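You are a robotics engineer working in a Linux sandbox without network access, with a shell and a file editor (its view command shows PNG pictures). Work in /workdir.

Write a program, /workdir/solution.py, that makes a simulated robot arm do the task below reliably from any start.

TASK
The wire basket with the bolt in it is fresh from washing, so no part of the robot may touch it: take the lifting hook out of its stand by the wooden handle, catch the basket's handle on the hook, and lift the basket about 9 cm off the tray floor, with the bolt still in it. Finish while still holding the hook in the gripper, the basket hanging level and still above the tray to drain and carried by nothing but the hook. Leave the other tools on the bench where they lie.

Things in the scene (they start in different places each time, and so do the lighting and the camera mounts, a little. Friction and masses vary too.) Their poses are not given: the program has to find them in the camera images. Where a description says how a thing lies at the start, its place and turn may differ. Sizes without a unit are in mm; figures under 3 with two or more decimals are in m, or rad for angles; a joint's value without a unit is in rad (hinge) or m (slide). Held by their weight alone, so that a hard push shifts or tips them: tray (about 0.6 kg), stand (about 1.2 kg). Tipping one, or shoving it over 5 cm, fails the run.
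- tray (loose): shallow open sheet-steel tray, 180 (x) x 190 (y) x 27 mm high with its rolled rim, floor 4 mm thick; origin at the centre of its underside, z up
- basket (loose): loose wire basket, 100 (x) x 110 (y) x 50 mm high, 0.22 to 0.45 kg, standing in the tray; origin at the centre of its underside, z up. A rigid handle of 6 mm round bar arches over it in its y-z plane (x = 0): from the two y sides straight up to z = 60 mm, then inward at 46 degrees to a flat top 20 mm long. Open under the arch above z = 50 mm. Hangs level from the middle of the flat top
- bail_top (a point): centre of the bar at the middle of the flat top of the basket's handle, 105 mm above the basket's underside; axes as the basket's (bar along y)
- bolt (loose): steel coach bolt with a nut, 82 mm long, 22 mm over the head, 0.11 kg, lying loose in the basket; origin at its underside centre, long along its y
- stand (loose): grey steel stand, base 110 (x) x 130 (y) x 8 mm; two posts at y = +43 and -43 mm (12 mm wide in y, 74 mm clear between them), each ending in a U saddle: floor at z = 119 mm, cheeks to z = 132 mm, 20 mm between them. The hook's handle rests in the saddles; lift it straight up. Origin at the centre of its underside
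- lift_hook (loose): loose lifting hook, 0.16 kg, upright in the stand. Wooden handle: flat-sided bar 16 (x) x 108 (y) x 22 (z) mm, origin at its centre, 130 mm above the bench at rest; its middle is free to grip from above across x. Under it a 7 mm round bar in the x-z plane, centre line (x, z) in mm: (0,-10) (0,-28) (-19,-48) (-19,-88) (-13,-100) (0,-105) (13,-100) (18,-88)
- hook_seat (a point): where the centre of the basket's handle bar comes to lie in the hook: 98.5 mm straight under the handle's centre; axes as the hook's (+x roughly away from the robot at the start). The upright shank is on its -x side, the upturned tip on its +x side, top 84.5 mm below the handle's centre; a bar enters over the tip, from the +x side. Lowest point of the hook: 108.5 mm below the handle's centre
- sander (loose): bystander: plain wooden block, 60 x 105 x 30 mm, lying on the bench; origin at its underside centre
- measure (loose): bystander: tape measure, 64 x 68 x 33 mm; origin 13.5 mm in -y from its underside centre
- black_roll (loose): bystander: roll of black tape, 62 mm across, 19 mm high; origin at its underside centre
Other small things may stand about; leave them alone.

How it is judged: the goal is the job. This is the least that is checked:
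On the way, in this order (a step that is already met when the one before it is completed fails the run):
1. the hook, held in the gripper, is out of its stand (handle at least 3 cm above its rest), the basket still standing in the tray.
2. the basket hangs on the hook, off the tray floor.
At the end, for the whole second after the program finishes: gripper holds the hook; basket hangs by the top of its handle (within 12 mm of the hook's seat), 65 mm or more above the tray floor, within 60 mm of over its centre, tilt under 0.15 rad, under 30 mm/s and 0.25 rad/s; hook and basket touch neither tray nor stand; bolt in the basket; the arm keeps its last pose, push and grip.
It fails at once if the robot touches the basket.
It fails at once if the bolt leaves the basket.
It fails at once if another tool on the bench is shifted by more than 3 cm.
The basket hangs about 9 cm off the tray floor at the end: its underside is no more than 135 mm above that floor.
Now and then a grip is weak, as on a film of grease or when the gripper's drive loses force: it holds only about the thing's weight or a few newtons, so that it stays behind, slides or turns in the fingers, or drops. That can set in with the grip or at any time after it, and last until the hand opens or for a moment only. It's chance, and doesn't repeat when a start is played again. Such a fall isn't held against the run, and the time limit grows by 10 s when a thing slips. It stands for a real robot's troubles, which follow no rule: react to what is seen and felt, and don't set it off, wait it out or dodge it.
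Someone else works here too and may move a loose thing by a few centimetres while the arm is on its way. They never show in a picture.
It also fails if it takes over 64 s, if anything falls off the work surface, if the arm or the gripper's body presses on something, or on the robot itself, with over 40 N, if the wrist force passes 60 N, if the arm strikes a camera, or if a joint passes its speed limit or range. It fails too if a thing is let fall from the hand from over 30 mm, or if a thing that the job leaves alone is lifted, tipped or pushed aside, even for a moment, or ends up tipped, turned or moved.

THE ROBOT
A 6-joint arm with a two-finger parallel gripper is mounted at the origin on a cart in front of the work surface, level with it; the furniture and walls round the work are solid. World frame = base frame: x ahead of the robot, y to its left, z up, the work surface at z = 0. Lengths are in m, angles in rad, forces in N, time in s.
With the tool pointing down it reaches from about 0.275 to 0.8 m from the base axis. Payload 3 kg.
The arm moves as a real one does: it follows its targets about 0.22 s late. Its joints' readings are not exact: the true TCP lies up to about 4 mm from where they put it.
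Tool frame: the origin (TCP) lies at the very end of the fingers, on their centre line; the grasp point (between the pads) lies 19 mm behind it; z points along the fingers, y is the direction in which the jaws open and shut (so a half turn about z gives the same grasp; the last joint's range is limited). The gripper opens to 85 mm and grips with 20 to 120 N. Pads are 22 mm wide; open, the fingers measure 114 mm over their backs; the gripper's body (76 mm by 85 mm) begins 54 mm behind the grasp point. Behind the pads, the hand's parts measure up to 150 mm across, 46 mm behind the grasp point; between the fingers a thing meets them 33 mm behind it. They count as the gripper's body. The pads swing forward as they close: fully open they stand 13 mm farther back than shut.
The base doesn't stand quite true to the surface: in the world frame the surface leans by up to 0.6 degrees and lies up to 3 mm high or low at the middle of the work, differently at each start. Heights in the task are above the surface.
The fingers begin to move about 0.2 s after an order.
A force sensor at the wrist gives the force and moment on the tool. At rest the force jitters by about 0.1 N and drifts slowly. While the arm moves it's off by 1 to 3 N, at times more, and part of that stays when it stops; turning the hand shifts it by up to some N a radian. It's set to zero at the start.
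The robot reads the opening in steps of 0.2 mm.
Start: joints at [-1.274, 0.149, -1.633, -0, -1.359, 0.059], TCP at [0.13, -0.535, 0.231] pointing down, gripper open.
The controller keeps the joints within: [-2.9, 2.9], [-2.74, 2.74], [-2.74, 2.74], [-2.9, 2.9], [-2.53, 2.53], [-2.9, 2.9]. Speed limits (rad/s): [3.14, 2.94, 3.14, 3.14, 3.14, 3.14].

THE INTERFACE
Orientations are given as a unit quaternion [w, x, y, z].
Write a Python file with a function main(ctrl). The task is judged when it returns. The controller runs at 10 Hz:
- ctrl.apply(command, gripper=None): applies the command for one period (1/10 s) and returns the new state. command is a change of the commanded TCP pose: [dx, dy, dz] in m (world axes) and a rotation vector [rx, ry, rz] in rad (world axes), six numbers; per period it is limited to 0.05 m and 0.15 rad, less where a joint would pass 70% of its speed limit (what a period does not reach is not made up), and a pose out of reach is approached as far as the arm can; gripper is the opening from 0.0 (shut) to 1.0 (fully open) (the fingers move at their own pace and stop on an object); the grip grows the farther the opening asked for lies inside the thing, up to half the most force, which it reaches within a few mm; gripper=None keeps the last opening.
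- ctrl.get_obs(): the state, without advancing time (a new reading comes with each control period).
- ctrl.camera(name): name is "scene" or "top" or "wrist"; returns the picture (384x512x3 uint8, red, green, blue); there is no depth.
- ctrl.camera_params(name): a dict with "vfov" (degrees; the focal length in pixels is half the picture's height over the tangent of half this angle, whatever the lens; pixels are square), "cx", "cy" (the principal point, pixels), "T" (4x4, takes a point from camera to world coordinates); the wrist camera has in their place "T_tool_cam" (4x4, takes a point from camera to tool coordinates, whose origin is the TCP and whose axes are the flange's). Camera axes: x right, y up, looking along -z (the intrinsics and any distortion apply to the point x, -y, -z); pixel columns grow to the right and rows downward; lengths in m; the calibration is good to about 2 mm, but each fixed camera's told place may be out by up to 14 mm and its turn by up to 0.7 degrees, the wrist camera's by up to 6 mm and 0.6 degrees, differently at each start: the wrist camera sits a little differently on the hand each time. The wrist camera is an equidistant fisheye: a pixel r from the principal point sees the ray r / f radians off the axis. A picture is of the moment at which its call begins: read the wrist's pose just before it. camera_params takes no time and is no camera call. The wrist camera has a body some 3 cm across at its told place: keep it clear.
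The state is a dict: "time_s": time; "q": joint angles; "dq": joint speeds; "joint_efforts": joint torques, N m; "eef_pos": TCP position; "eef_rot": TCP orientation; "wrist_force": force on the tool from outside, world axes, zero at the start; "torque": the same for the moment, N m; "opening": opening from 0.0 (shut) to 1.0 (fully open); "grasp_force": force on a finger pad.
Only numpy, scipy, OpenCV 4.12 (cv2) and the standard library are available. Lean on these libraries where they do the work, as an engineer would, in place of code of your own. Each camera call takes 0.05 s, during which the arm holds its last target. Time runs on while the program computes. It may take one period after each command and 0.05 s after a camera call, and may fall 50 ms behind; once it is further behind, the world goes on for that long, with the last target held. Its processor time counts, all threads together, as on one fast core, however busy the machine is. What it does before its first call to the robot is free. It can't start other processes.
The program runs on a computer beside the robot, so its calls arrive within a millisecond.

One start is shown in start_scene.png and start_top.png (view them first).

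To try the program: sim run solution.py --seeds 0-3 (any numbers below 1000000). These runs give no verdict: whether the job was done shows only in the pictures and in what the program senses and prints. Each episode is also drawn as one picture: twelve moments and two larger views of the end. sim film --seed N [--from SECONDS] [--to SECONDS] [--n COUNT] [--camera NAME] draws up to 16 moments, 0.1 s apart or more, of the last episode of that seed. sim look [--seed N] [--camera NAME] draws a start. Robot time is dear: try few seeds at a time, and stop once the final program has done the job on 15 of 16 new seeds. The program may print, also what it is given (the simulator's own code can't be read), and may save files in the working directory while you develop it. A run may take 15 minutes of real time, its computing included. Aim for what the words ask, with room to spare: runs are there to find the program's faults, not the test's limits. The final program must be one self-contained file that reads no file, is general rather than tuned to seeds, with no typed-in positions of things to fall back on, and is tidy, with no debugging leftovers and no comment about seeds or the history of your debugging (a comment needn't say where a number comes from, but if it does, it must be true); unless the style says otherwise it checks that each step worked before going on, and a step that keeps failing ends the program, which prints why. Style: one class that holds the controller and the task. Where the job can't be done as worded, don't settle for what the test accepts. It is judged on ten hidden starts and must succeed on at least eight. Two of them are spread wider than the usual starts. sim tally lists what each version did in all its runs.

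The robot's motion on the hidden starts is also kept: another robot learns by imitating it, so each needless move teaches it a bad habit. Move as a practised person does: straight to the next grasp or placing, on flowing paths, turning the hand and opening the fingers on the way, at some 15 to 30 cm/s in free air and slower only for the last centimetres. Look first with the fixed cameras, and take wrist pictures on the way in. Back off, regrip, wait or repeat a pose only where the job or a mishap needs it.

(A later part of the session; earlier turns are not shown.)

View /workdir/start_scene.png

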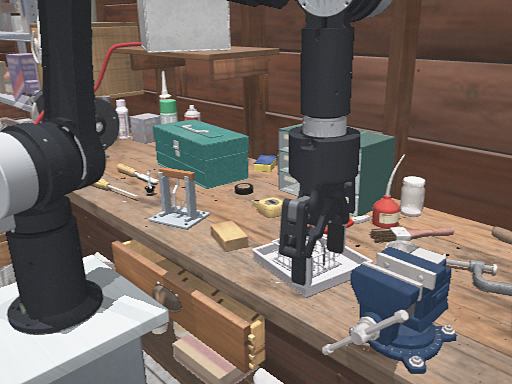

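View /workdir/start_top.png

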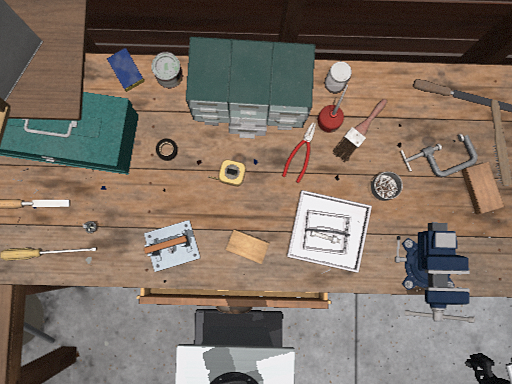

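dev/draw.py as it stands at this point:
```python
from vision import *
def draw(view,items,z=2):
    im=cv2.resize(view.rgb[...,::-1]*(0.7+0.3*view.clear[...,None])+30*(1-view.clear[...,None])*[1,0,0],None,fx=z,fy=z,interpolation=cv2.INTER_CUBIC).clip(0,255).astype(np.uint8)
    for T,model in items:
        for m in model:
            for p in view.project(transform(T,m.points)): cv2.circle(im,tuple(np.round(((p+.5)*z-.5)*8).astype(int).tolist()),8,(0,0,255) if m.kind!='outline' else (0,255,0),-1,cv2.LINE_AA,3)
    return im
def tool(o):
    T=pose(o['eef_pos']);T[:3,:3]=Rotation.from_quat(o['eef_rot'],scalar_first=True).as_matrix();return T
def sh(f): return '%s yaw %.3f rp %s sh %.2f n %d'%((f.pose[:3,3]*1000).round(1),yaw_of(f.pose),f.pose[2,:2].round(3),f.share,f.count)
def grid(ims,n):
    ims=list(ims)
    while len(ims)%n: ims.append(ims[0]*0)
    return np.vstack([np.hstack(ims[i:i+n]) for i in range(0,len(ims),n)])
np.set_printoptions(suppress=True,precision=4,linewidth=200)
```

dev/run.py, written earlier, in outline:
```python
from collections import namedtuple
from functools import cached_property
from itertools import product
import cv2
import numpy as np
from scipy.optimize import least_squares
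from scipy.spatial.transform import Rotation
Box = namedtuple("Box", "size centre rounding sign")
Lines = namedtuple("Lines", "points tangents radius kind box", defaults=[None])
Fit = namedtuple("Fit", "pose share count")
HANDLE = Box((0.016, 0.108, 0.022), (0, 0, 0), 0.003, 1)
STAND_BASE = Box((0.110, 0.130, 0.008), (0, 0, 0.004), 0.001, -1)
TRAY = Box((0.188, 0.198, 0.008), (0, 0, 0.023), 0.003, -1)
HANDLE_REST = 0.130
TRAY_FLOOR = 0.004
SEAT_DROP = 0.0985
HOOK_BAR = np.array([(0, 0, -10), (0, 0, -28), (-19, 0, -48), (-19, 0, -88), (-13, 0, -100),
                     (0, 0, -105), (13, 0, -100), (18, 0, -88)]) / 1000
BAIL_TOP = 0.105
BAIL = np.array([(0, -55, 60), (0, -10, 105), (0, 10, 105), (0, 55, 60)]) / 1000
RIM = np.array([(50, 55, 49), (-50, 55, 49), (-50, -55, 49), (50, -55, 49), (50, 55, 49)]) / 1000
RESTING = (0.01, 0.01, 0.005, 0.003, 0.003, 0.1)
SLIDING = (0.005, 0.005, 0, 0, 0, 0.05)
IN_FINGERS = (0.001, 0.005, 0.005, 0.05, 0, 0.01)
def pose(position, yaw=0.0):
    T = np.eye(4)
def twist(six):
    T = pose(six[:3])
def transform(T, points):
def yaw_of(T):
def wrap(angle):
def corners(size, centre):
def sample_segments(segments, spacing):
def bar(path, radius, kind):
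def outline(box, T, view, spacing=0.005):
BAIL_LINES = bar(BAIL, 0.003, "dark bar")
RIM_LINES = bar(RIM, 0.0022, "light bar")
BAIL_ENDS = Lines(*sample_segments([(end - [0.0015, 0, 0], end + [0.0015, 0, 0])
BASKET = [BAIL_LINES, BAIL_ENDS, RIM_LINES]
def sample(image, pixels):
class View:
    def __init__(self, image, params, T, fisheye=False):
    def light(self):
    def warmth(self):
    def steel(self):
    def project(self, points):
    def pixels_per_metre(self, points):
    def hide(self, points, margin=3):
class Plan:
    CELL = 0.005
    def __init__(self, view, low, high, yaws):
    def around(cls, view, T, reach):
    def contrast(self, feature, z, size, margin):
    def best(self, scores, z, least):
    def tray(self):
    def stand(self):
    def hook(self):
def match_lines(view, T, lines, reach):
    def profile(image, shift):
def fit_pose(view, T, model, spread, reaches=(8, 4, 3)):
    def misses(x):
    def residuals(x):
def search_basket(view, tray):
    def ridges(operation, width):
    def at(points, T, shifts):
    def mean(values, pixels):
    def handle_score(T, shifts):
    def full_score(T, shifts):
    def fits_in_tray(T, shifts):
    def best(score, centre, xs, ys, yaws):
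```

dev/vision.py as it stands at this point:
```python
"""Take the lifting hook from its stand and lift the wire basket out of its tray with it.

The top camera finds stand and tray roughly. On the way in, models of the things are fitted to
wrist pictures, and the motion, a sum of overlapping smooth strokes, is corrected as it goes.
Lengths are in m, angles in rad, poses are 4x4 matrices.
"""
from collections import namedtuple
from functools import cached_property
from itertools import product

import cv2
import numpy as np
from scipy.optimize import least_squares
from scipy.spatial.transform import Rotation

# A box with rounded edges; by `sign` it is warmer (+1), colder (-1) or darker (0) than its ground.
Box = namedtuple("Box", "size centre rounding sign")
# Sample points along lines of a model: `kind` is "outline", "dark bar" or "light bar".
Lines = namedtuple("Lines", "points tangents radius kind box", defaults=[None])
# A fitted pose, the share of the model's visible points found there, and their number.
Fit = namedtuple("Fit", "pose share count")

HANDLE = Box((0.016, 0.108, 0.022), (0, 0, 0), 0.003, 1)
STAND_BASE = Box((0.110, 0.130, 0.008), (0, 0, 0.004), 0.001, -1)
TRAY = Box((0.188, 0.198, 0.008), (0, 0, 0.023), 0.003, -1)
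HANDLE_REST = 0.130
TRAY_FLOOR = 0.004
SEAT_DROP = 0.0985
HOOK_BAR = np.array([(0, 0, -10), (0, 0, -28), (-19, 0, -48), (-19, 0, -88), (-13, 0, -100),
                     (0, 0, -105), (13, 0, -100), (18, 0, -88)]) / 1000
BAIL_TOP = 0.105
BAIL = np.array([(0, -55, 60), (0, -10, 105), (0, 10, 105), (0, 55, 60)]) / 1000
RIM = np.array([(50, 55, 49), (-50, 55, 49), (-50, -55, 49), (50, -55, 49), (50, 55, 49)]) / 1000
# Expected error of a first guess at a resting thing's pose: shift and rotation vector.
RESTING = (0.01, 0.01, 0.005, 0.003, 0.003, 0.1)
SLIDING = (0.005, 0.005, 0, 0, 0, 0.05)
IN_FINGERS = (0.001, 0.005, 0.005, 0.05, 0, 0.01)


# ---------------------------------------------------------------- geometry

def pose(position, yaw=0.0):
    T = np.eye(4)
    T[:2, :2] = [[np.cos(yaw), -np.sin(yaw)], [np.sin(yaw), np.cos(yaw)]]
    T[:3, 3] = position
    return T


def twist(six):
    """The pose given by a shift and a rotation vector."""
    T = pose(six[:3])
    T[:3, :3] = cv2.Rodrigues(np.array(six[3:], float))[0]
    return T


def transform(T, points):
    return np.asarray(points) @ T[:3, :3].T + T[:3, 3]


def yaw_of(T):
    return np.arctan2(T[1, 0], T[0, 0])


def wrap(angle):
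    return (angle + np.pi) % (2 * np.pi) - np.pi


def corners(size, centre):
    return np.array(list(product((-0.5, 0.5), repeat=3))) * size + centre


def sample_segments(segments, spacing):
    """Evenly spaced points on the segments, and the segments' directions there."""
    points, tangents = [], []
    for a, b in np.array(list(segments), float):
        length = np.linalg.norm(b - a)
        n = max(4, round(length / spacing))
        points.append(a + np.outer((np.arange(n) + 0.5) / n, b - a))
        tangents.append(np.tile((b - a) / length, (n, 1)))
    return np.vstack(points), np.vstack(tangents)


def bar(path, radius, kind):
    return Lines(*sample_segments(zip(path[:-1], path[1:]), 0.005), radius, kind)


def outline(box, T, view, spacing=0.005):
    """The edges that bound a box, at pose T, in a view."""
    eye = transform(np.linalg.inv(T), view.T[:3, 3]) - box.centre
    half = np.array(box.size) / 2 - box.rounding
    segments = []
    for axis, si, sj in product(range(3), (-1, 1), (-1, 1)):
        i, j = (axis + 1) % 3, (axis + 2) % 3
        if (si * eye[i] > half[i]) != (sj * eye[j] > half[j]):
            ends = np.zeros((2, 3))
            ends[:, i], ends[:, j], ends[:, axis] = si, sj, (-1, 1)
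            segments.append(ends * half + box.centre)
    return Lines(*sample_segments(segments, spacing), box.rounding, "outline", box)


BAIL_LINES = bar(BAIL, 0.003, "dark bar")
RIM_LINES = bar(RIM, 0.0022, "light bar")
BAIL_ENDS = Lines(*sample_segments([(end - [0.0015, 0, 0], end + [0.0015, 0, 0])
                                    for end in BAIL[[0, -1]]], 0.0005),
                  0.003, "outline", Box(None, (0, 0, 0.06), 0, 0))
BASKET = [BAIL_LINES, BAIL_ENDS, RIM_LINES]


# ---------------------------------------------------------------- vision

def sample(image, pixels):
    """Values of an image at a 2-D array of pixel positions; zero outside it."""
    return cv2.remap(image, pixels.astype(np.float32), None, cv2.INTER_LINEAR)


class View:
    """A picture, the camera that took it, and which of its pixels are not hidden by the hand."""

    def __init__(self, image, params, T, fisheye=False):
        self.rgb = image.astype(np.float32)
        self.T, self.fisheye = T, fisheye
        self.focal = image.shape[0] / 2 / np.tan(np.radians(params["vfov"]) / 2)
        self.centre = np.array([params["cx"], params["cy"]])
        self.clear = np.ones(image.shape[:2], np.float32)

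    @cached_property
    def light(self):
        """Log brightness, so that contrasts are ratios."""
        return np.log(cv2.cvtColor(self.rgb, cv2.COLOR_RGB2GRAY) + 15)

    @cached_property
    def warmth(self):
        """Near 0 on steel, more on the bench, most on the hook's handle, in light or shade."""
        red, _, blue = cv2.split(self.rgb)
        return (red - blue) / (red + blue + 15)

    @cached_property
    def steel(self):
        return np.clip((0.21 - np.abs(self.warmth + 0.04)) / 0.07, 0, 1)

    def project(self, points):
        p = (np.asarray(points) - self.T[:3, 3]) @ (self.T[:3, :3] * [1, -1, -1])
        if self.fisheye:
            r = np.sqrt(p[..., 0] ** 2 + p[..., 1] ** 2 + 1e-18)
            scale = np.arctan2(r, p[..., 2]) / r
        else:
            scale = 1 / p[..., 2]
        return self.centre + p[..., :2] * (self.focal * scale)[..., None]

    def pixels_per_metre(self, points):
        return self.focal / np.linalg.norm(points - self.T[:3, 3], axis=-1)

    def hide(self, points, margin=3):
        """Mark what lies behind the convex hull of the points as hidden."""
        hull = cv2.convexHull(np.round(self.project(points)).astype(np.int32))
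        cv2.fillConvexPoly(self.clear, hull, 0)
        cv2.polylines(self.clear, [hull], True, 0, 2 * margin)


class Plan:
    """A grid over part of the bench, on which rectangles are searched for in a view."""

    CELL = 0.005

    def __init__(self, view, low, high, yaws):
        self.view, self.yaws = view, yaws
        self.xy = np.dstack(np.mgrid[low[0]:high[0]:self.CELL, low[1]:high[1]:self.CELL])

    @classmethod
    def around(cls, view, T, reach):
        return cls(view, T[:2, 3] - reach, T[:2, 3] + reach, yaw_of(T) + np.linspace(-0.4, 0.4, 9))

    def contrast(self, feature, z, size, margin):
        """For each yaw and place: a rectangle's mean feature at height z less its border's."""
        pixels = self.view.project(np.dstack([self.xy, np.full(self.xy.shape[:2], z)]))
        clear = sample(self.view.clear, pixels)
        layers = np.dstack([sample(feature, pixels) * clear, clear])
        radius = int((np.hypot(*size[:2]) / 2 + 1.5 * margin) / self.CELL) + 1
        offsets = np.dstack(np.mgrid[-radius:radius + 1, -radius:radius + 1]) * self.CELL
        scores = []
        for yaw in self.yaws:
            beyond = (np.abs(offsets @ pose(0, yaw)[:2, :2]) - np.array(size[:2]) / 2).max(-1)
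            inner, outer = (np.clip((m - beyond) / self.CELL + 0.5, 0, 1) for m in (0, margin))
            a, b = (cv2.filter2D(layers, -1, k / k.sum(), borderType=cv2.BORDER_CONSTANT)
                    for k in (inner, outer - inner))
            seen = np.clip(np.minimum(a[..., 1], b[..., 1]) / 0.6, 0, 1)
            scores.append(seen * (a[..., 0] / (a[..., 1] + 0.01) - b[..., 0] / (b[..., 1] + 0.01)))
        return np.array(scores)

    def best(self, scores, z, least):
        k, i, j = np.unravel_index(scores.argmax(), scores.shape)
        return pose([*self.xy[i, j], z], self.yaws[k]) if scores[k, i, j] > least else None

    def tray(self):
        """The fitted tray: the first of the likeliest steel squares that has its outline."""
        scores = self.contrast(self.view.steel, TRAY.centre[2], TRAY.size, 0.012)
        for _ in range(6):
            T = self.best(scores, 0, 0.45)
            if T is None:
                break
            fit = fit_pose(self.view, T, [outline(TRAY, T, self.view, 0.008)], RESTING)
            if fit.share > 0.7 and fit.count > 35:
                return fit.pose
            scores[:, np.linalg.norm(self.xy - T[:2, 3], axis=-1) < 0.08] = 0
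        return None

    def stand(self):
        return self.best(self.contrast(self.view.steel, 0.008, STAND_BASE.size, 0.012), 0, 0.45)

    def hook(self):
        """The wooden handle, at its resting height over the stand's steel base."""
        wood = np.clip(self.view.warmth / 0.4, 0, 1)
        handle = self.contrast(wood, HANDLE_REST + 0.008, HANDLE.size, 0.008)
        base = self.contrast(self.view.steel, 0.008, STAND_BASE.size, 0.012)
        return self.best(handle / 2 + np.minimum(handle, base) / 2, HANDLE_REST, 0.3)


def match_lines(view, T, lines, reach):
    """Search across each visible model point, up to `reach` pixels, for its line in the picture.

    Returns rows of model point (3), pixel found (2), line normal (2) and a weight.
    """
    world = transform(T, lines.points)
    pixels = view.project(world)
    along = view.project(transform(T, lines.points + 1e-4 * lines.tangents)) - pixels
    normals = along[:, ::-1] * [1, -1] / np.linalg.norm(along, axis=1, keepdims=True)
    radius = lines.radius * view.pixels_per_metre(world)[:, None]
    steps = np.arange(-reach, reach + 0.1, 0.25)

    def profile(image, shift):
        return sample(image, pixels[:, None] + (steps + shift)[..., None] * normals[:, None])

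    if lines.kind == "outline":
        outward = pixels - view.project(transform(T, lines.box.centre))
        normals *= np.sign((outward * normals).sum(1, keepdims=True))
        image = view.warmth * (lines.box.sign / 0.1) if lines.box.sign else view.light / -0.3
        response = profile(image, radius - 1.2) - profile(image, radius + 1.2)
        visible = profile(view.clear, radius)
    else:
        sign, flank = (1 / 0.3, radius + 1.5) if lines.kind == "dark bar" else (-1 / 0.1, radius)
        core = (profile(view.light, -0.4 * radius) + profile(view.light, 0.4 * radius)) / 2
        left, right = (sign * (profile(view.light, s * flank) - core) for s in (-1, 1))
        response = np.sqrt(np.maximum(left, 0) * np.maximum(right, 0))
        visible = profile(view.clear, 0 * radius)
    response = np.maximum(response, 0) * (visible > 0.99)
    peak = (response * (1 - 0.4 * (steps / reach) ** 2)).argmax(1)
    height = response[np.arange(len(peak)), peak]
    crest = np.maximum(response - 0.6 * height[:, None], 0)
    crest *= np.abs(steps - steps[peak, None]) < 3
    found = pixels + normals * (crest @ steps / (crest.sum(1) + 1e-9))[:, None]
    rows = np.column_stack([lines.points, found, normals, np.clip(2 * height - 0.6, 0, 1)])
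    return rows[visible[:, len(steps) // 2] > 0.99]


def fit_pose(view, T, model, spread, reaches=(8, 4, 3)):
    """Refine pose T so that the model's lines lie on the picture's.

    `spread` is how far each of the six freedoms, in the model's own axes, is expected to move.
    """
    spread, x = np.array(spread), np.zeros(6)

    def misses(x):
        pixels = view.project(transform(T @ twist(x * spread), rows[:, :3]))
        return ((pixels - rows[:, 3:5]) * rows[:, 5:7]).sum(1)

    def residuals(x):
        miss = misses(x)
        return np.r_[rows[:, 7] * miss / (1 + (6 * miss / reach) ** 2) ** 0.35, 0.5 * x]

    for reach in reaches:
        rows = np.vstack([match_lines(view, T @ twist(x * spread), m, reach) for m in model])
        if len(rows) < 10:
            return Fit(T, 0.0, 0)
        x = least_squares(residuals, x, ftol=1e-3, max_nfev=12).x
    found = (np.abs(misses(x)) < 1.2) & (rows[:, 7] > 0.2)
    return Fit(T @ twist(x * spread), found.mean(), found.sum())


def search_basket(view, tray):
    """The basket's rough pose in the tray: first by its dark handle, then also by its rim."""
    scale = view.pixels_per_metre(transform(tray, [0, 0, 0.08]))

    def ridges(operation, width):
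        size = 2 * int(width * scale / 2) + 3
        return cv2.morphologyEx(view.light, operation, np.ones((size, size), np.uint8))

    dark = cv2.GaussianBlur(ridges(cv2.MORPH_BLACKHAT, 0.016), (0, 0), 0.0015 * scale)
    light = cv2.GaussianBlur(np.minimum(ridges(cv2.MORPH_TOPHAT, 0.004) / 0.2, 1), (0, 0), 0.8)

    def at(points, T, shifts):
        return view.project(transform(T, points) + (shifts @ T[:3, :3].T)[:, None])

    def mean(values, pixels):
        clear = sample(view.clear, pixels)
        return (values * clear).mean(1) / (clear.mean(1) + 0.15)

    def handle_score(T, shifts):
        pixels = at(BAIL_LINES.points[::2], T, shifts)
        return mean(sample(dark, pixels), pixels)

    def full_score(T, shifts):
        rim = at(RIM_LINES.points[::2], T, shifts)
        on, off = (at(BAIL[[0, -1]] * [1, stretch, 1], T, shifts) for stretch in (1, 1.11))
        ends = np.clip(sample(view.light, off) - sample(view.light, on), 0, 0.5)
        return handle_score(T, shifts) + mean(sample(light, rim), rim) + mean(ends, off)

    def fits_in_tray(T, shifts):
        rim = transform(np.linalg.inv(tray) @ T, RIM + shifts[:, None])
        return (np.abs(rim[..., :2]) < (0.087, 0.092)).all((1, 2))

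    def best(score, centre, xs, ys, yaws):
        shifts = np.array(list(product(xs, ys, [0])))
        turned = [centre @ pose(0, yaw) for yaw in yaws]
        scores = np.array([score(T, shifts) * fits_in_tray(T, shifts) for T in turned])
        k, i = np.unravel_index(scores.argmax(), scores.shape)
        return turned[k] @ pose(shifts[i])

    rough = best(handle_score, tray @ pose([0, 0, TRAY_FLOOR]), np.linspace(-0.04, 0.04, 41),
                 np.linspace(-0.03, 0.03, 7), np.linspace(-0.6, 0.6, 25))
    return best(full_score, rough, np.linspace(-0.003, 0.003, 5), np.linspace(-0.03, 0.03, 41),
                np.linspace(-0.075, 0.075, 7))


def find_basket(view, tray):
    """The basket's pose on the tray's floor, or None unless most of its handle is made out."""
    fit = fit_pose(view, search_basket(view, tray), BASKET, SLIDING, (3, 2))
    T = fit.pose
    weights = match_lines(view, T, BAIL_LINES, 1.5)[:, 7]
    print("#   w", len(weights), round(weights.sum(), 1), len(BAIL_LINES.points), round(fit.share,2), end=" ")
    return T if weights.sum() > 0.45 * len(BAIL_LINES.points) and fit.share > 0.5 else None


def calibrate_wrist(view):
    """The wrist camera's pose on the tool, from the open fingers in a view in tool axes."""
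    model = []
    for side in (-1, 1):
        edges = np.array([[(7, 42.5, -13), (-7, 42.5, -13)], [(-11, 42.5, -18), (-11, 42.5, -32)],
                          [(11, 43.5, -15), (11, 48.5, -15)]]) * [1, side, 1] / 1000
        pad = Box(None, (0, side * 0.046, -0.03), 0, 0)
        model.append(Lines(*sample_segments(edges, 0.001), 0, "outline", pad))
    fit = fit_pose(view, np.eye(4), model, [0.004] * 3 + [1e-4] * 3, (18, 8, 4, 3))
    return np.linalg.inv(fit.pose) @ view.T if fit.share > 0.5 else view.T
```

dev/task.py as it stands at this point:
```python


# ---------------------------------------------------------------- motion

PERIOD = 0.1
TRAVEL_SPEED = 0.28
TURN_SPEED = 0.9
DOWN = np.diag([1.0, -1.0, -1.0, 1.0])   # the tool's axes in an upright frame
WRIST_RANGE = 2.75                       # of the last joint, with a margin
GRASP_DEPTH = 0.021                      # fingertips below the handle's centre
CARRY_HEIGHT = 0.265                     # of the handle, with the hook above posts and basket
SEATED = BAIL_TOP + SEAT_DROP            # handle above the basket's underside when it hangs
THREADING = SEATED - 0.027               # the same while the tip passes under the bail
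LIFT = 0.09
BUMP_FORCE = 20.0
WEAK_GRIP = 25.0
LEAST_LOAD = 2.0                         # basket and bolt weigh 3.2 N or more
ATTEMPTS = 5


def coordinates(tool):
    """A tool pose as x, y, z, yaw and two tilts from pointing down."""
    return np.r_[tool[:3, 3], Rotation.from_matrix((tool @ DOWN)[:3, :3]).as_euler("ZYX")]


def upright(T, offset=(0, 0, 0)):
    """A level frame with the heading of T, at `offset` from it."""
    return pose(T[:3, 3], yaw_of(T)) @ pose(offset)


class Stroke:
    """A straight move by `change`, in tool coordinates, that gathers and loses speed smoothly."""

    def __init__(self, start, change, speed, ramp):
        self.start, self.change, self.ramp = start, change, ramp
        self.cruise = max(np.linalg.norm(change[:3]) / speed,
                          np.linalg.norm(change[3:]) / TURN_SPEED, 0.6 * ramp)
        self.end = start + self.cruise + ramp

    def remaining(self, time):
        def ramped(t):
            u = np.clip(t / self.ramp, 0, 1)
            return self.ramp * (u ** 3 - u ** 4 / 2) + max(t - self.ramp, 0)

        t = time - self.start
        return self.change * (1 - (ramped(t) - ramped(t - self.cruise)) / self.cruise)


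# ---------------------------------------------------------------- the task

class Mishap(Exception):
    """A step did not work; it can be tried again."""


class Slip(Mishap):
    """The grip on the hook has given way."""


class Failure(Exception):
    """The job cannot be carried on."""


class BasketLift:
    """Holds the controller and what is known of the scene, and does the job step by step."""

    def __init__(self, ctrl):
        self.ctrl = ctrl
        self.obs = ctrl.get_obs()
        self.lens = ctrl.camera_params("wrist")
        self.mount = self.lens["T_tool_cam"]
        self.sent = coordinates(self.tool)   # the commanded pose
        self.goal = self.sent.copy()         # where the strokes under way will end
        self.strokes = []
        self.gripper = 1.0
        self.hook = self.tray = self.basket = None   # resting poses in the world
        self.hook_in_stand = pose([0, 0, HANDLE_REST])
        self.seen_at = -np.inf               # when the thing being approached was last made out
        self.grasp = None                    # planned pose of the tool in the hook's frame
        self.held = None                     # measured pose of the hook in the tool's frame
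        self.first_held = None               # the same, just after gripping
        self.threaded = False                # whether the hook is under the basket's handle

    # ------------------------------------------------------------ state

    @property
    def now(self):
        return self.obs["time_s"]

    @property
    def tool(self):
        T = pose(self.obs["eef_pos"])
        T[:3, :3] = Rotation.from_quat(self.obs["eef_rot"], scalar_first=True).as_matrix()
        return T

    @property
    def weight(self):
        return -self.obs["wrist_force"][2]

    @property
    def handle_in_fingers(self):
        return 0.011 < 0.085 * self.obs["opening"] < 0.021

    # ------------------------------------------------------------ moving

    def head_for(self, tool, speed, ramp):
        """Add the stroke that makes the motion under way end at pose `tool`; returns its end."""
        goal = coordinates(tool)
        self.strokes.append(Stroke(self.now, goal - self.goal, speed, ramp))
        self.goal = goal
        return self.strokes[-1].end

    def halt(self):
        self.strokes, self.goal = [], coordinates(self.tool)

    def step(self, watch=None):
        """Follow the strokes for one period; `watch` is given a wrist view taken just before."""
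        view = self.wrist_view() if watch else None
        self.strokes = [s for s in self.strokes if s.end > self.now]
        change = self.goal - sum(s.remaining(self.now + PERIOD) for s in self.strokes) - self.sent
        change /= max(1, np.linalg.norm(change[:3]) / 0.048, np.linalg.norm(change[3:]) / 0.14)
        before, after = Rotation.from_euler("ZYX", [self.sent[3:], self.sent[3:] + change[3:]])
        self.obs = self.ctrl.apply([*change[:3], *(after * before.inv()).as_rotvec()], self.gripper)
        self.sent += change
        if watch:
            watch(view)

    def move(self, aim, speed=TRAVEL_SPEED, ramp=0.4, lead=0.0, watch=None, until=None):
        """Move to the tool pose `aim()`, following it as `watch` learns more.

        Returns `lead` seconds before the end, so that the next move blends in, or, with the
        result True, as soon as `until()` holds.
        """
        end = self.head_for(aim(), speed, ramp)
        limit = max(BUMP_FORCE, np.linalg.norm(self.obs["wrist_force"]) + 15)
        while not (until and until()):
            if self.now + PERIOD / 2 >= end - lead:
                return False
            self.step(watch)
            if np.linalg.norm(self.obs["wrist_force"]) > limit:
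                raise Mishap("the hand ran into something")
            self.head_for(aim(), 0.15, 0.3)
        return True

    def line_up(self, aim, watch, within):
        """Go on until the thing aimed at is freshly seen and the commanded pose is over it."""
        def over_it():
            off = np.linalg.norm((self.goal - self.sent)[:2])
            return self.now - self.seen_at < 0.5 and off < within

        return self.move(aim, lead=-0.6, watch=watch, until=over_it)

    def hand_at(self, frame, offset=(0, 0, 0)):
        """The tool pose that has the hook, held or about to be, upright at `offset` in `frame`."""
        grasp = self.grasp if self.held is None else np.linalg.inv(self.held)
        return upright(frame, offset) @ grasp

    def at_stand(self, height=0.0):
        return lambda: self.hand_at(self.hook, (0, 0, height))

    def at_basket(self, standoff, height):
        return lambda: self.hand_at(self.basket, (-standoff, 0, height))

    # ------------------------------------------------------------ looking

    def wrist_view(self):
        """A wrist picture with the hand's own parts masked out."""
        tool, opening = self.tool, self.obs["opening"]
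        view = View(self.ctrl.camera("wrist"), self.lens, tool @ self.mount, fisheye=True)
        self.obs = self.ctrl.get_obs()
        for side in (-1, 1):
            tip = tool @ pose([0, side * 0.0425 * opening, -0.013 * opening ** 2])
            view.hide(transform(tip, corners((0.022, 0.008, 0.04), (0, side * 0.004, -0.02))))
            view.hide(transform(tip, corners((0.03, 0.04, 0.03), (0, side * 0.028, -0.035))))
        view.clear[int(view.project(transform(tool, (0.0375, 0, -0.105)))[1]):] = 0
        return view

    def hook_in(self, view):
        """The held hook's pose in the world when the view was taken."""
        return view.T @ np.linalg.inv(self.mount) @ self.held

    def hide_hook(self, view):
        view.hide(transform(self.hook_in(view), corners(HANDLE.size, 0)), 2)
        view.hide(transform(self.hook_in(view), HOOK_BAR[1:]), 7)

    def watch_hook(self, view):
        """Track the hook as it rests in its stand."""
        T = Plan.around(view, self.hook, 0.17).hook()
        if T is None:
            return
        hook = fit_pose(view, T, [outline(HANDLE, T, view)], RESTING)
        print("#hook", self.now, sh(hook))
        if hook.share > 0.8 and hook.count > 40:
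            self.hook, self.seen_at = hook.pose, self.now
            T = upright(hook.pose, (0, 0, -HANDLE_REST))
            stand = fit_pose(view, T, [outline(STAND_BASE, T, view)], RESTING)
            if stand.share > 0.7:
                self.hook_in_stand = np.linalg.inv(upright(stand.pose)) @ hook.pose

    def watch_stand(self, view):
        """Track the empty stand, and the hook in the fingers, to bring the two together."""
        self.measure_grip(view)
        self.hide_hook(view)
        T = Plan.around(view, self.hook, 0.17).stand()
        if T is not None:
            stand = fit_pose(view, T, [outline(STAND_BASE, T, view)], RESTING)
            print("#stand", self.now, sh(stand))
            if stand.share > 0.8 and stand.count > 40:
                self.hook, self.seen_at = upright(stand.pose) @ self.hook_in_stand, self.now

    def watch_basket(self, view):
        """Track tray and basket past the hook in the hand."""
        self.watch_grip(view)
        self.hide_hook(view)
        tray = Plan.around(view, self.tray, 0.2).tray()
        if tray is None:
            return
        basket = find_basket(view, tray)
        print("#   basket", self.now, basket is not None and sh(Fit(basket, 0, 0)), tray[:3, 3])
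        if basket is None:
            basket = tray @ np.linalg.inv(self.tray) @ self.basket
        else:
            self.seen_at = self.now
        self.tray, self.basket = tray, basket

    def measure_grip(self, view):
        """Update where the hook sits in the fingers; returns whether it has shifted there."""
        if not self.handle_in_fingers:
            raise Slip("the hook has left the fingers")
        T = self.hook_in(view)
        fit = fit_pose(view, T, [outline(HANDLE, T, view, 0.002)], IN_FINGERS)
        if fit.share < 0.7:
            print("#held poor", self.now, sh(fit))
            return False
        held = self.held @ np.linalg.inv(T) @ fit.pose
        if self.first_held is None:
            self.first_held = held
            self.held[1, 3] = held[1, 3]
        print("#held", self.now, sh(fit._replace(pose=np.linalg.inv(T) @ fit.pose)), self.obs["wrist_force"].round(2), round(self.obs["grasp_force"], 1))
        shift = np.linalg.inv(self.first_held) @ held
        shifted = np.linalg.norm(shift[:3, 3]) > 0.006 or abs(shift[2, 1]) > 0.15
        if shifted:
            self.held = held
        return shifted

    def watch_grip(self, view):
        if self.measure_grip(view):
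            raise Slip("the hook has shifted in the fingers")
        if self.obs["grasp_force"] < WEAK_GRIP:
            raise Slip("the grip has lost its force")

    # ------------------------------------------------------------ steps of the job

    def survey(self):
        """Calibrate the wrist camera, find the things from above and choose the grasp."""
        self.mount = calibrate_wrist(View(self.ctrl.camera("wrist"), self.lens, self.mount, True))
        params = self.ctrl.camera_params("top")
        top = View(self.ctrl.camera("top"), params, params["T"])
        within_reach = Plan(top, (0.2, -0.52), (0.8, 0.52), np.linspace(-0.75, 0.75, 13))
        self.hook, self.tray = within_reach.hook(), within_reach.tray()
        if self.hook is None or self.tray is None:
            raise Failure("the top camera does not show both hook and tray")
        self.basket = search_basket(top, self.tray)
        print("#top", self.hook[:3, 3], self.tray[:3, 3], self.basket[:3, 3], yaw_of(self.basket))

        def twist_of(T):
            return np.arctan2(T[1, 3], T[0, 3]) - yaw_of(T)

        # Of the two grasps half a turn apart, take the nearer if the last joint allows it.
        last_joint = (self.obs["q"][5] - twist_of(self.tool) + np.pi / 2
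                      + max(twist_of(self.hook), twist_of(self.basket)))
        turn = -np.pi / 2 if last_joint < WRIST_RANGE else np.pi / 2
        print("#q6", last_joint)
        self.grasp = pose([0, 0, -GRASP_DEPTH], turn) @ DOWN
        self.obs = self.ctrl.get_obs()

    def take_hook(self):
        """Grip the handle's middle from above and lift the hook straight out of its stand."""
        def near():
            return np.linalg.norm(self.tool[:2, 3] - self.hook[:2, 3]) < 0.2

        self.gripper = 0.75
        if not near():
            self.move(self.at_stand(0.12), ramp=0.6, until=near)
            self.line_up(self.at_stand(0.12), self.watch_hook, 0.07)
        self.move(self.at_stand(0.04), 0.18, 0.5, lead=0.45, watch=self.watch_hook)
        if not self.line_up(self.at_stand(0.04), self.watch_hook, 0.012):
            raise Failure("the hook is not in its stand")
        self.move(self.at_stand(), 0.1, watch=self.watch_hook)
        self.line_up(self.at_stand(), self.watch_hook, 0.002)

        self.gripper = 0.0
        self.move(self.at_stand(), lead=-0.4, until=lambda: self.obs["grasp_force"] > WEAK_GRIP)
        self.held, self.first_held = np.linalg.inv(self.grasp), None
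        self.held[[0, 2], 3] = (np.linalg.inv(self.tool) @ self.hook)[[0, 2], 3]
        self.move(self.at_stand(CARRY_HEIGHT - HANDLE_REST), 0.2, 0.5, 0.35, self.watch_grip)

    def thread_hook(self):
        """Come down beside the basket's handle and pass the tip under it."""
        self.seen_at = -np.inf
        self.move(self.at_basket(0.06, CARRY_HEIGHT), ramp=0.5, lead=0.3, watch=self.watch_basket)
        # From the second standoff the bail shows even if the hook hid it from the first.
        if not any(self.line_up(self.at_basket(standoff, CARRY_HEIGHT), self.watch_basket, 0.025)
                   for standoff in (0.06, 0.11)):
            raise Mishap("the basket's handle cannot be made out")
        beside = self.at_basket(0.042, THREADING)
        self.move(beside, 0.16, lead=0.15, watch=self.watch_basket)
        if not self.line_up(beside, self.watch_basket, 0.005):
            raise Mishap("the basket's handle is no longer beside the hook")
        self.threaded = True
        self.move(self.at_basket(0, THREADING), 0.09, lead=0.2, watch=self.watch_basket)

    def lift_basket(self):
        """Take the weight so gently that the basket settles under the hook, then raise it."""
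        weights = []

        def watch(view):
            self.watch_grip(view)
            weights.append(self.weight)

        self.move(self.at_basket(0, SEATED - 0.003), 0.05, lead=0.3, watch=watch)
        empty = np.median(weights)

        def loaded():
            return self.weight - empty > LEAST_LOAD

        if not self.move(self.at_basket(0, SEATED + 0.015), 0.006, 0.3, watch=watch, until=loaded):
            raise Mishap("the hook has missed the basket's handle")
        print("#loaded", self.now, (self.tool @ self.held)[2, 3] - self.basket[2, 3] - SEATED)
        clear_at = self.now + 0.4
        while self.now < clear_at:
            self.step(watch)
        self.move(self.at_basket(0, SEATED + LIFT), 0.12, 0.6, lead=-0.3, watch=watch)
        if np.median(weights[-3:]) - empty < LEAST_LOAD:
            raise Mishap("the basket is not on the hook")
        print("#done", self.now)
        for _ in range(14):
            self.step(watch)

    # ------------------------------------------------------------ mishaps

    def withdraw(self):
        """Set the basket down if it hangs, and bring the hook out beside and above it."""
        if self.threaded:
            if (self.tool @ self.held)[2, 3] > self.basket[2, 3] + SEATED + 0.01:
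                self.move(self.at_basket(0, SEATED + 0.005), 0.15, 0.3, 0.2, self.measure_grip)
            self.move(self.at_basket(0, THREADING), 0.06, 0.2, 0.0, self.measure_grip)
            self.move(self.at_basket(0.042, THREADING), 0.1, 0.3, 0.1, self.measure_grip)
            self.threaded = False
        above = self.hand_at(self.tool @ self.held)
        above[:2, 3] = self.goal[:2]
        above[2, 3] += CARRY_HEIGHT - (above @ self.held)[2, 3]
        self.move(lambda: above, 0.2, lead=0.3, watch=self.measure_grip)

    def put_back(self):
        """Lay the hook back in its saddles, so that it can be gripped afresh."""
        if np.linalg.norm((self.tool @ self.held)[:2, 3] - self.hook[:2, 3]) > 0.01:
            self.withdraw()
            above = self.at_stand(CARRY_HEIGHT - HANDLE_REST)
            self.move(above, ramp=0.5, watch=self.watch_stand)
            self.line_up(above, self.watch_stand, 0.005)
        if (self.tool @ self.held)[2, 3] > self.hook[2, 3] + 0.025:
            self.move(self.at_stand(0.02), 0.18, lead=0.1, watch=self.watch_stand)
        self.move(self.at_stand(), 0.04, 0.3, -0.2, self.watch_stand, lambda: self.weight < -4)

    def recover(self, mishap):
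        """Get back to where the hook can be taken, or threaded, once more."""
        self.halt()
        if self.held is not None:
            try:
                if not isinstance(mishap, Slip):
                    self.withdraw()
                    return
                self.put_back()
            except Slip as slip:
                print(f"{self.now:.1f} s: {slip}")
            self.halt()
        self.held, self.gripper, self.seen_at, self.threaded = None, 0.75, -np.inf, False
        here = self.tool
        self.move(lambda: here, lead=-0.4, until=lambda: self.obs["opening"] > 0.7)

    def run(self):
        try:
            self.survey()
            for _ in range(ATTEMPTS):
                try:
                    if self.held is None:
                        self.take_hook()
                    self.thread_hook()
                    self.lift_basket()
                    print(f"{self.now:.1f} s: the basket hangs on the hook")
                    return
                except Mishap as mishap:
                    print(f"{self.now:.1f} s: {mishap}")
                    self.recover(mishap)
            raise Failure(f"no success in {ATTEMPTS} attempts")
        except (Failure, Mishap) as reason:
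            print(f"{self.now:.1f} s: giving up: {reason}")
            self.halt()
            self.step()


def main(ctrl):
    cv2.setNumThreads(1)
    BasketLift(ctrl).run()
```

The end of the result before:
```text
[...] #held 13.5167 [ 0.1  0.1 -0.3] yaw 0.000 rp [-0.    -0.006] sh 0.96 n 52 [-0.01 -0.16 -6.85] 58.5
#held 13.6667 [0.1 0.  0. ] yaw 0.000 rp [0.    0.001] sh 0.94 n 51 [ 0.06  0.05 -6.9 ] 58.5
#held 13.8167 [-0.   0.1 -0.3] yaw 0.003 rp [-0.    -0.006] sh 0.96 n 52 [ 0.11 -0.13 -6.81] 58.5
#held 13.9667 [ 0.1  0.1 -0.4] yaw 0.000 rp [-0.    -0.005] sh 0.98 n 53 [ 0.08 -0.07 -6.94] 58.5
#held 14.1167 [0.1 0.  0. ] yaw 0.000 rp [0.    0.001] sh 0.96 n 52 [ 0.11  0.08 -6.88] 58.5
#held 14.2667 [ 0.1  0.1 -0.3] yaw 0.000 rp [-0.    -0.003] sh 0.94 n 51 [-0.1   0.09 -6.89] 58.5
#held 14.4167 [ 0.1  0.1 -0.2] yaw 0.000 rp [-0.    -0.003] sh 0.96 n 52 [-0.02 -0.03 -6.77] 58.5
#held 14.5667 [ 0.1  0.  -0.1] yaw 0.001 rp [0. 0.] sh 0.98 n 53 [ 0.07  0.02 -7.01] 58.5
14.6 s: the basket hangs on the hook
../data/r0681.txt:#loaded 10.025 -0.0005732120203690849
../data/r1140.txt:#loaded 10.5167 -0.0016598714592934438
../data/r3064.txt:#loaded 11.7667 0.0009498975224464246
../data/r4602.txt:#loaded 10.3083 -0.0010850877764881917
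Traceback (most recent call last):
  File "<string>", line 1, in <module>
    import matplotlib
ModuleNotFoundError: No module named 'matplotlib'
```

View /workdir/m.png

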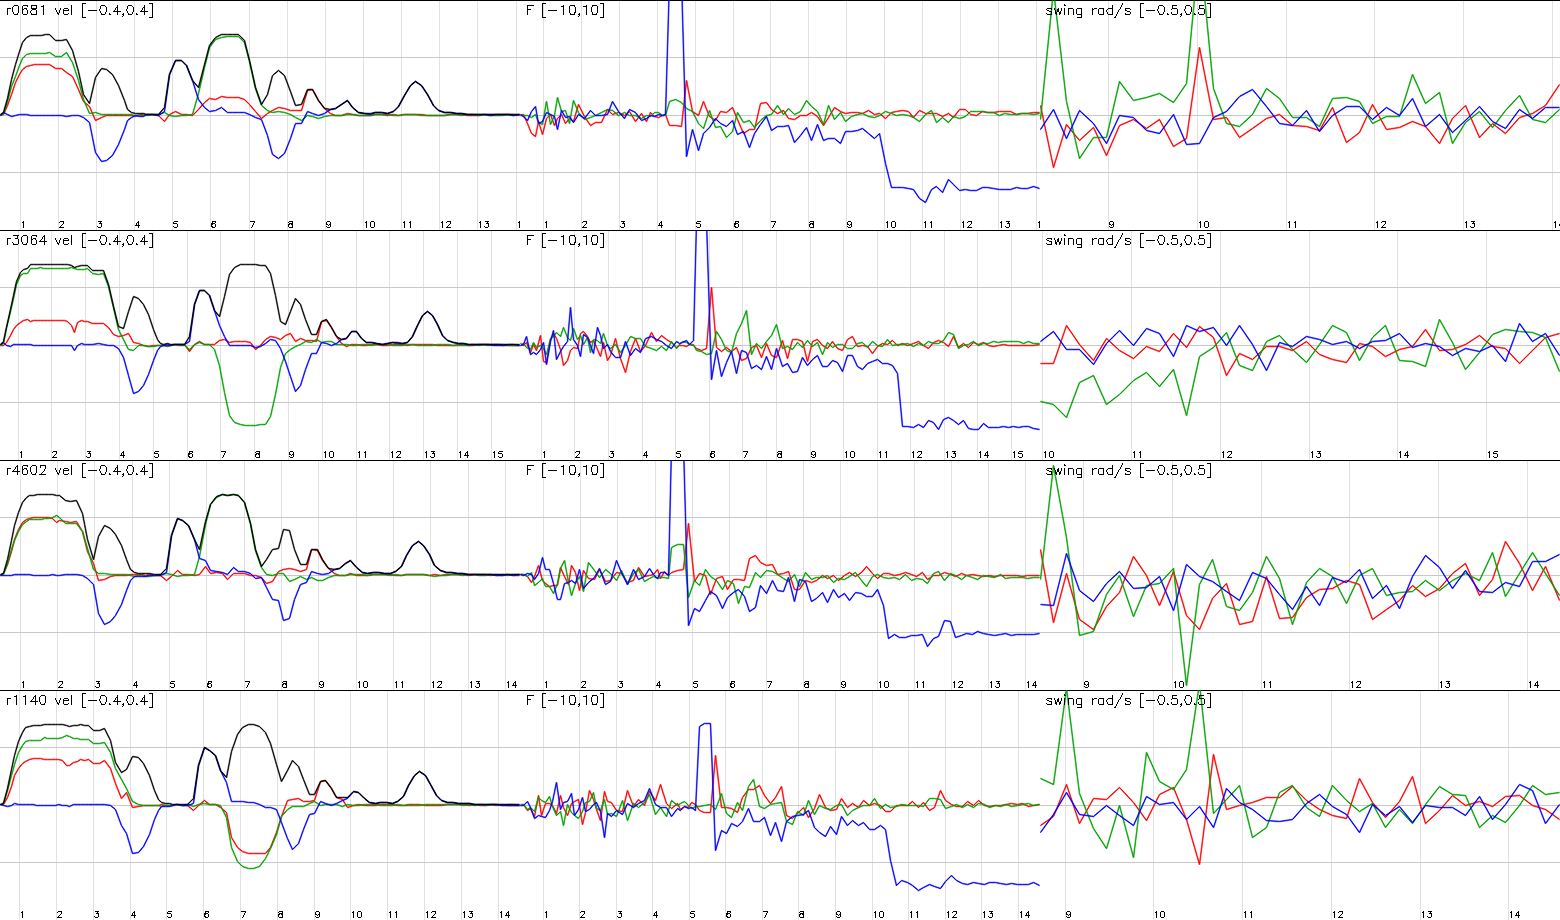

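```bash
cd /workdir/dev; cat > t5.py <<'E'
import sys,pickle,time
from draw import draw,tool,grid
from run import *
cv2.setNumThreads(1)
class Fake:
    def __init__(s,P,o): s.P=P;s.o=o
    def get_obs(s): return s.o
    def camera_params(s,n): return s.P[n]
    def camera(s,n): return s.i[n]
ims=[];sc=[]
for name in sys.argv[1:]:
    P,log,cmds=pickle.load(open('../data/%s.pkl'%name,'rb'))
    c=Fake(P,log[0][1]);c.i={n:i for n,o,i in log[:2]};b=BasketLift(c);b.survey();b.held=np.linalg.inv(b.grasp)
    for n,o,i in log[-11:-2]:
        c.o=b.obs=o;c.i={n:i};v=b.wrist_view();b.hide_hook(v)
        T=upright(b.hook_in(v),(0,0,-SEATED))
        f=fit_pose(v,T,[RIM_LINES],(.003,.003,.002,.04,.04,.05),(6,3,2))
        d=np.linalg.inv(T)@f.pose
        print(o['time_s'],(transform(d,[0,0,.049])*1000).round(1),Rotation.from_matrix(d[:3,:3]).as_rotvec().round(3),round(f.share,2))
    ims.append(draw(v,[(f.pose,[RIM_LINES])],3)[330:830,510:960])
    s=View(log[-2][2],P['scene'],P['scene']['T']);u=s.project(T[:3,3]+[0,0,.06]).astype(int)
    sc.append(cv2.resize(log[-2][2][u[1]-83:u[1]+83,u[0]-75:u[0]+75,::-1],(450,500),interpolation=cv2.INTER_CUBIC))
cv2.imwrite('../m.png',grid(ims+sc,len(ims)))
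E
python3 t5.py r0681 r3064 r4602 r1140
```

View /workdir/m.png

```text
#top [ 0.42 -0.17  0.13] [0.5422 0.1843 0.0043] [0.5521 0.1828 0.0083] -0.14895683708183544
#q6 2.098406594326718
12.725 [ 3.7 -1.  46.7] [0.045 0.032 0.019] 0.55
12.875 [ 3.7 -0.5 46.3] [0.043 0.035 0.016] 0.58
13.025 [ 3.6 -1.  46.7] [0.046 0.031 0.018] 0.48
13.175 [ 3.7 -2.6 46.4] [0.05  0.033 0.018] 0.44
13.325 [ 3.6 -5.  46.2] [0.057 0.033 0.018] 0.4
13.475 [ 3.6 -4.5 45.6] [0.041 0.023 0.015] 0.42
13.625 [ 3.9 -2.9 46.3] [0.042 0.035 0.017] 0.43
13.775 [ 3.9 -1.2 46.6] [0.044 0.034 0.017] 0.53
13.925 [ 3.7 -4.5 46.4] [0.056 0.033 0.018] 0.36
#top [0.37 0.25 0.13] [ 0.4678 -0.1854 -0.0107] [ 0.4546 -0.179  -0.0067] 0.19407030662272765
#q6 2.348857218765481
14.4667 [-1.3  0.3 48.5] [ 0.005 -0.001  0.005] 0.76
14.6167 [-1.1  0.3 48.4] [ 0.003 -0.002  0.005] 0.69
14.7667 [-0.8  0.3 48.5] [ 0.006 -0.005  0.005] 0.69
14.9167 [-0.9  0.3 48.4] [ 0.006 -0.003  0.005] 0.71
15.0667 [-1.1  0.3 48.5] [ 0.004 -0.004  0.006] 0.71
15.2167 [-1.   0.3 48.5] [ 0.004 -0.004  0.006] 0.76
15.3667 [-0.9  0.3 48.5] [ 0.004 -0.004  0.005] 0.69
15.5167 [-0.9  0.4 48.5] [ 0.012 -0.001  0.004] 0.73
15.6667 [-1.1  0.3 48.5] [ 0.005 -0.002  0.004] 0.74
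#top [ 0.515 -0.155  0.13 ] [0.562  0.1901 0.0057] [0.5655 0.1877 0.0097] -0.27247533359770415
#q6 2.2225475956937606
13.0083 [-1.2  0.1 50.5] [ 0.009 -0.004  0.   ] 0.57
13.1583 [ 0.7  0.7 43.3] [ 0.018  0.039 -0.   ] 0.47
13.3083 [ 0.2  0.6 44.6] [ 0.013  0.021 -0.003] 0.5
13.4583 [-0.6 -0.6 49.8] [ 0.027 -0.005  0.012] 0.51
13.6083 [-0.8 -0.3 51. ] [-0.002  0.003  0.   ] 0.62
13.7583 [-1.  -0.3 50.7] [ 0.006 -0.003  0.005] 0.57
13.9083 [-1.2  0.  50.6] [ 0.015 -0.003  0.001] 0.52
14.0583 [-0.9 -0.3 50.4] [ 0.019 -0.005  0.005] 0.52
14.2083 [-0.9 -0.3 50.9] [ 0.007 -0.003  0.004] 0.57
#top [0.56 0.1  0.13] [ 0.4093 -0.159   0.    ] [ 0.4014 -0.1624  0.004 ] 0.02595042788469281
#q6 2.056335996511595
13.2167 [ 0.3  0.  49.5] [ 0.002  0.001 -0.   ] 0.68
13.3667 [ 0.5 -0.  49.9] [ 0.002  0.001 -0.001] 0.76
13.5167 [ 0.5 -0.  49.9] [ 0.006  0.    -0.002] 0.71
13.6667 [ 0.4 -0.  49.7] [ 0.003  0.    -0.   ] 0.74
13.8167 [ 0.4 -0.  49.5] [ 0.003  0.    -0.   ] 0.74
13.9667 [ 0.4 -0.  49.4] [ 0.005  0.001 -0.002] 0.71
14.1167 [ 0.4  0.  49.5] [0.002 0.    0.   ] 0.73
14.2667 [ 0.4 -0.  49.5] [ 0.005  0.001 -0.001] 0.73
14.4167 [ 0.4 -0.  49.9] [ 0.006  0.    -0.001] 0.76
```

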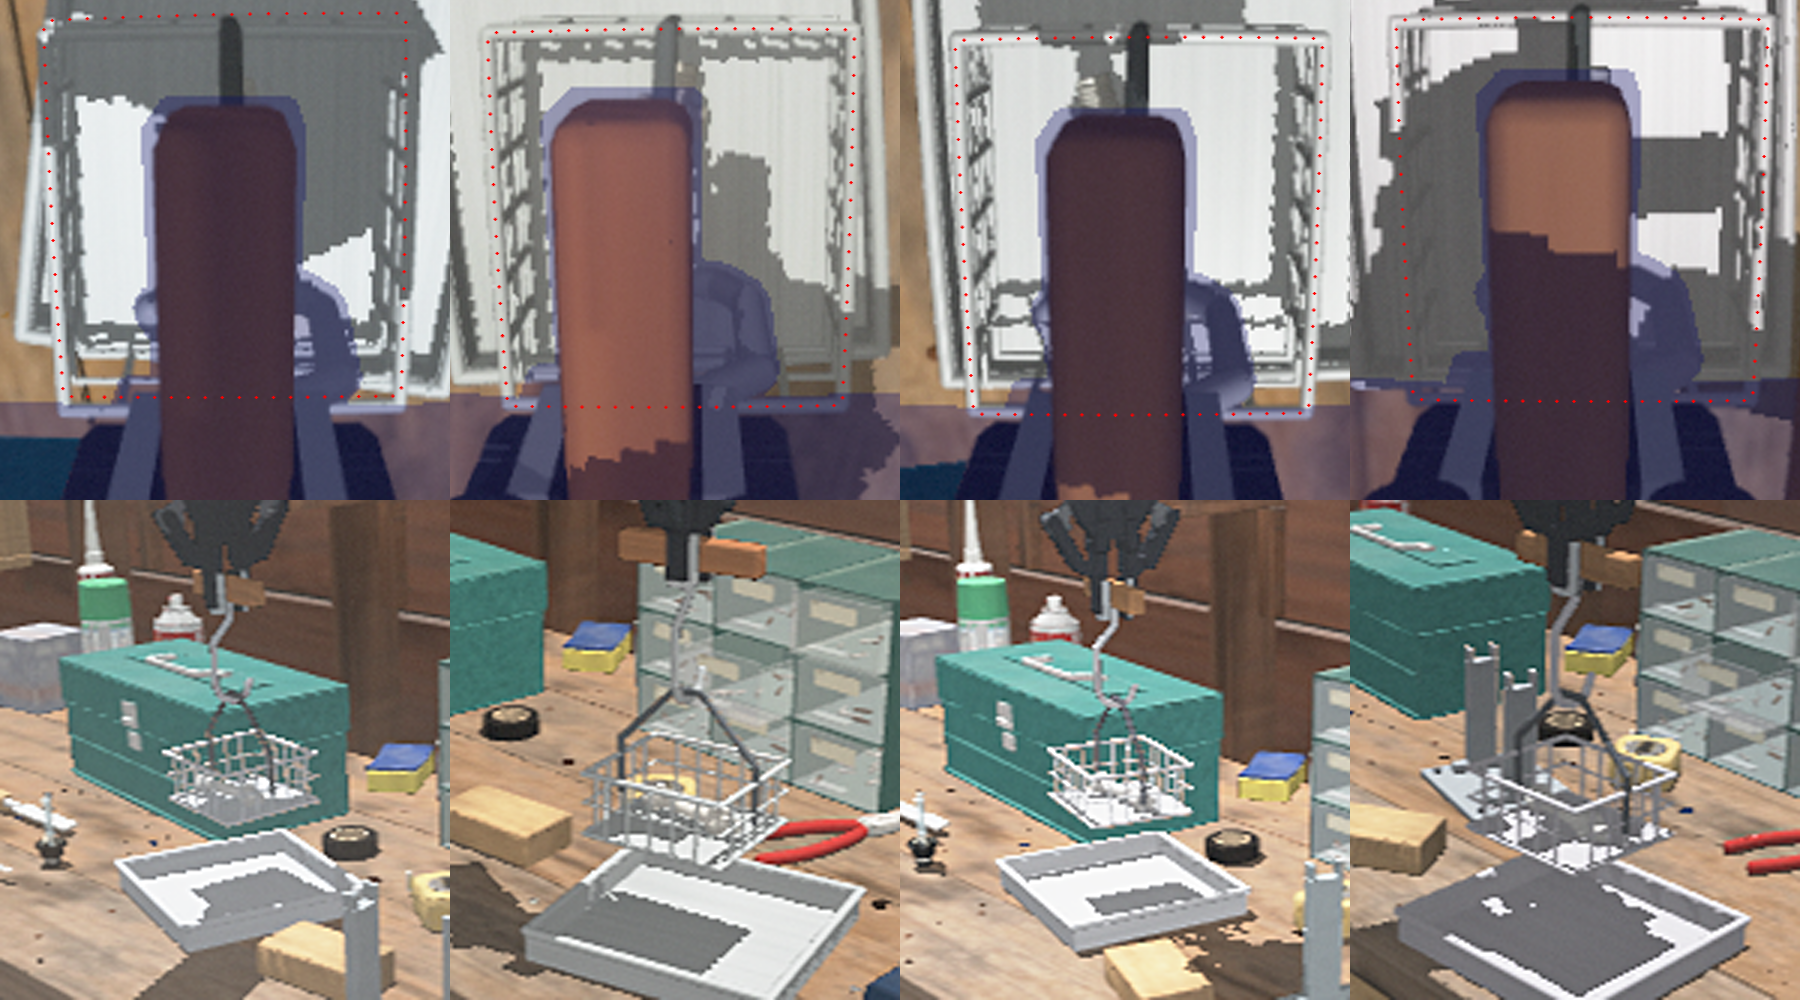

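```bash
cd /workdir/dev; python3 - <<'E'
s=open('vision.py').read()
s=s.replace("    return T if weights.sum() > 0.45 * len(BAIL_LINES.points) and fit.share > 0.5 else None",
"    bail_seen = weights.sum() > max(0.45 * len(BAIL_LINES.points), 0.75 * len(weights))\n    return T if bail_seen and fit.share > 0.42 else None")
s=s.replace("reaches=(8, 4, 3)","reaches=(12, 5, 3)")
open('vision.py','w').write(s)
s=open('task.py').read()
a=s.index("        hook = fit_pose(view, T, [outline(HANDLE");b=s.index("    def watch_stand")
s=s[:a]+'''        base = upright(T, (0, 0, -HANDLE_REST))
        stand = fit_pose(view, base, [outline(STAND_BASE, base, view)], RESTING)
        if stand.share > 0.7:
            T = upright(stand.pose, (0, 0, HANDLE_REST))
        hook = fit_pose(view, T, [outline(HANDLE, T, view)], RESTING)
        print("#hook", self.now, sh(hook), round(stand.share, 2))
        if hook.share > 0.8 and hook.count > 40:
            self.hook, self.seen_at = hook.pose, self.now
            if stand.share > 0.7:
                self.hook_in_stand = np.linalg.inv(upright(stand.pose)) @ hook.pose

'''+s[b:]
s=s.replace('''        self.move(self.at_stand(CARRY_HEIGHT - HANDLE_REST), 0.2, 0.5, 0.35, self.watch_grip)
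''','''        self.move(self.at_stand(0.02), 0.05, 0.4, 0.45, self.watch_grip)
        self.move(self.at_stand(CARRY_HEIGHT - HANDLE_REST), 0.2, 0.6, 0.45, self.watch_grip)
''')
s=s.replace("        self.line_up(self.at_stand(), self.watch_hook, 0.002)\n","        self.move(self.at_stand(), until=lambda: np.linalg.norm((self.goal - self.sent)[:3]) < 0.002)\n")
s=s.replace("self.move(self.at_stand(), 0.1, watch=self.watch_hook)","self.move(self.at_stand(), 0.1, lead=0.15, watch=self.watch_hook)")
a=s.index("        self.move(self.at_basket(0, SEATED + LIFT)");b=s.index("    # ------------------------------------------------------------ mishaps")
s=s[:a]+'''        self.move(self.at_basket(0, SEATED + LIFT), 0.12, 0.6, watch=watch)
        load = np.median(weights[-5:]) - empty
        if load < LEAST_LOAD:
            raise Mishap("the basket is not on the hook")
        self.await_stillness(load)

    def await_stillness(self, load):
        """Hold on until the moment at the wrist shows that the basket hardly swings."""
        moments = []
        for _ in range(50):
            self.step(self.watch_grip)
            moments.append(self.obs["torque"][:2])
            swing = np.sqrt(2 * np.var(moments[-5:], axis=0).sum()) / (load * SENSOR_TO_SEAT)
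            if len(moments) >= 5 and swing < STILL:
                print("swing", round(swing, 4), "load", round(load, 1), "n", len(moments))
                return
        raise Mishap("the basket keeps swinging")

'''+s[b:]
s=s.replace("ATTEMPTS = 5","SENSOR_TO_SEAT = 0.27\nSTILL = 0.014                            # swing amplitude, some 0.15 rad/s\nATTEMPTS = 5")
open('task.py','w').write(s)
E
cat vision.py task.py rec.py > run.py; cd ..; sim run dev/run.py --seeds 4-11 | grep -v -e drawn -e printed
```

```text
seed 4: ran (14.56 s, 0.16 s of it while the program computed)
  peaks (forces smoothed over 0.04 s; joint_speed as a share of its limit): {'wrist_N': 10.43, 'joint_speed': 0.26}
    /workdir/data/r7304 swing 0.0109 load 4.1 n 5
    13.2 s: the basket hangs on the hook
seed 5: ran (17.65 s, 0.2 s of it while the program computed)
  peaks (forces smoothed over 0.04 s; joint_speed as a share of its limit): {'wrist_N': 10.73, 'joint_speed': 0.33}
    /workdir/data/r7328 swing 0.0135 load 2.8 n 25
    16.2 s: the basket hangs on the hook
seed 6: ran (14.02 s, 0.17 s of it while the program computed)
  peaks (forces smoothed over 0.04 s; joint_speed as a share of its limit): {'wrist_N': 11.7, 'joint_speed': 0.24}
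    /workdir/data/r9367 swing 0.0127 load 4.0 n 5
    12.6 s: the basket hangs on the hook
seed 7: ran (15.02 s, 0.17 s of it while the program computed)
  peaks (forces smoothed over 0.04 s; joint_speed as a share of its limit): {'wrist_N': 10.2, 'joint_speed': 0.23}
    /workdir/data/r4524 swing 0.0131 load 4.5 n 5
    13.6 s: the basket hangs on the hook
seed 8: ran (14.97 s, 0.17 s of it while the program computed)
  peaks (forces smoothed over 0.04 s; joint_speed as a share of its limit): {'wrist_N': 10.13, 'joint_speed': 0.26}
    /workdir/data/r1262 swing 0.0086 load 4.0 n 8
    13.6 s: the basket hangs on the hook
seed 9: ran (15.17 s, 0.17 s of it while the program computed)
  peaks (forces smoothed over 0.04 s; joint_speed as a share of its limit): {'wrist_N': 9.57, 'joint_speed': 0.24}
    /workdir/data/r7391 swing 0.0097 load 3.5 n 10
    13.8 s: the basket hangs on the hook
seed 10: ran (14.91 s, 0.16 s of it while the program computed)
  peaks (forces smoothed over 0.04 s; joint_speed as a share of its limit): {'wrist_N': 9.48, 'joint_speed': 0.29}
    /workdir/data/r4347 swing 0.0087 load 4.2 n 5
    13.5 s: the basket hangs on the hook
seed 11: ran (14.02 s, 0.17 s of it while the program computed)
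  peaks (forces smoothed over 0.04 s; joint_speed as a share of its limit): {'wrist_N': 10.24, 'joint_speed': 0.27}
    /workdir/data/r5744 swing 0.0116 load 3.6 n 5
    12.6 s: the basket hangs on the hook
8 run
```

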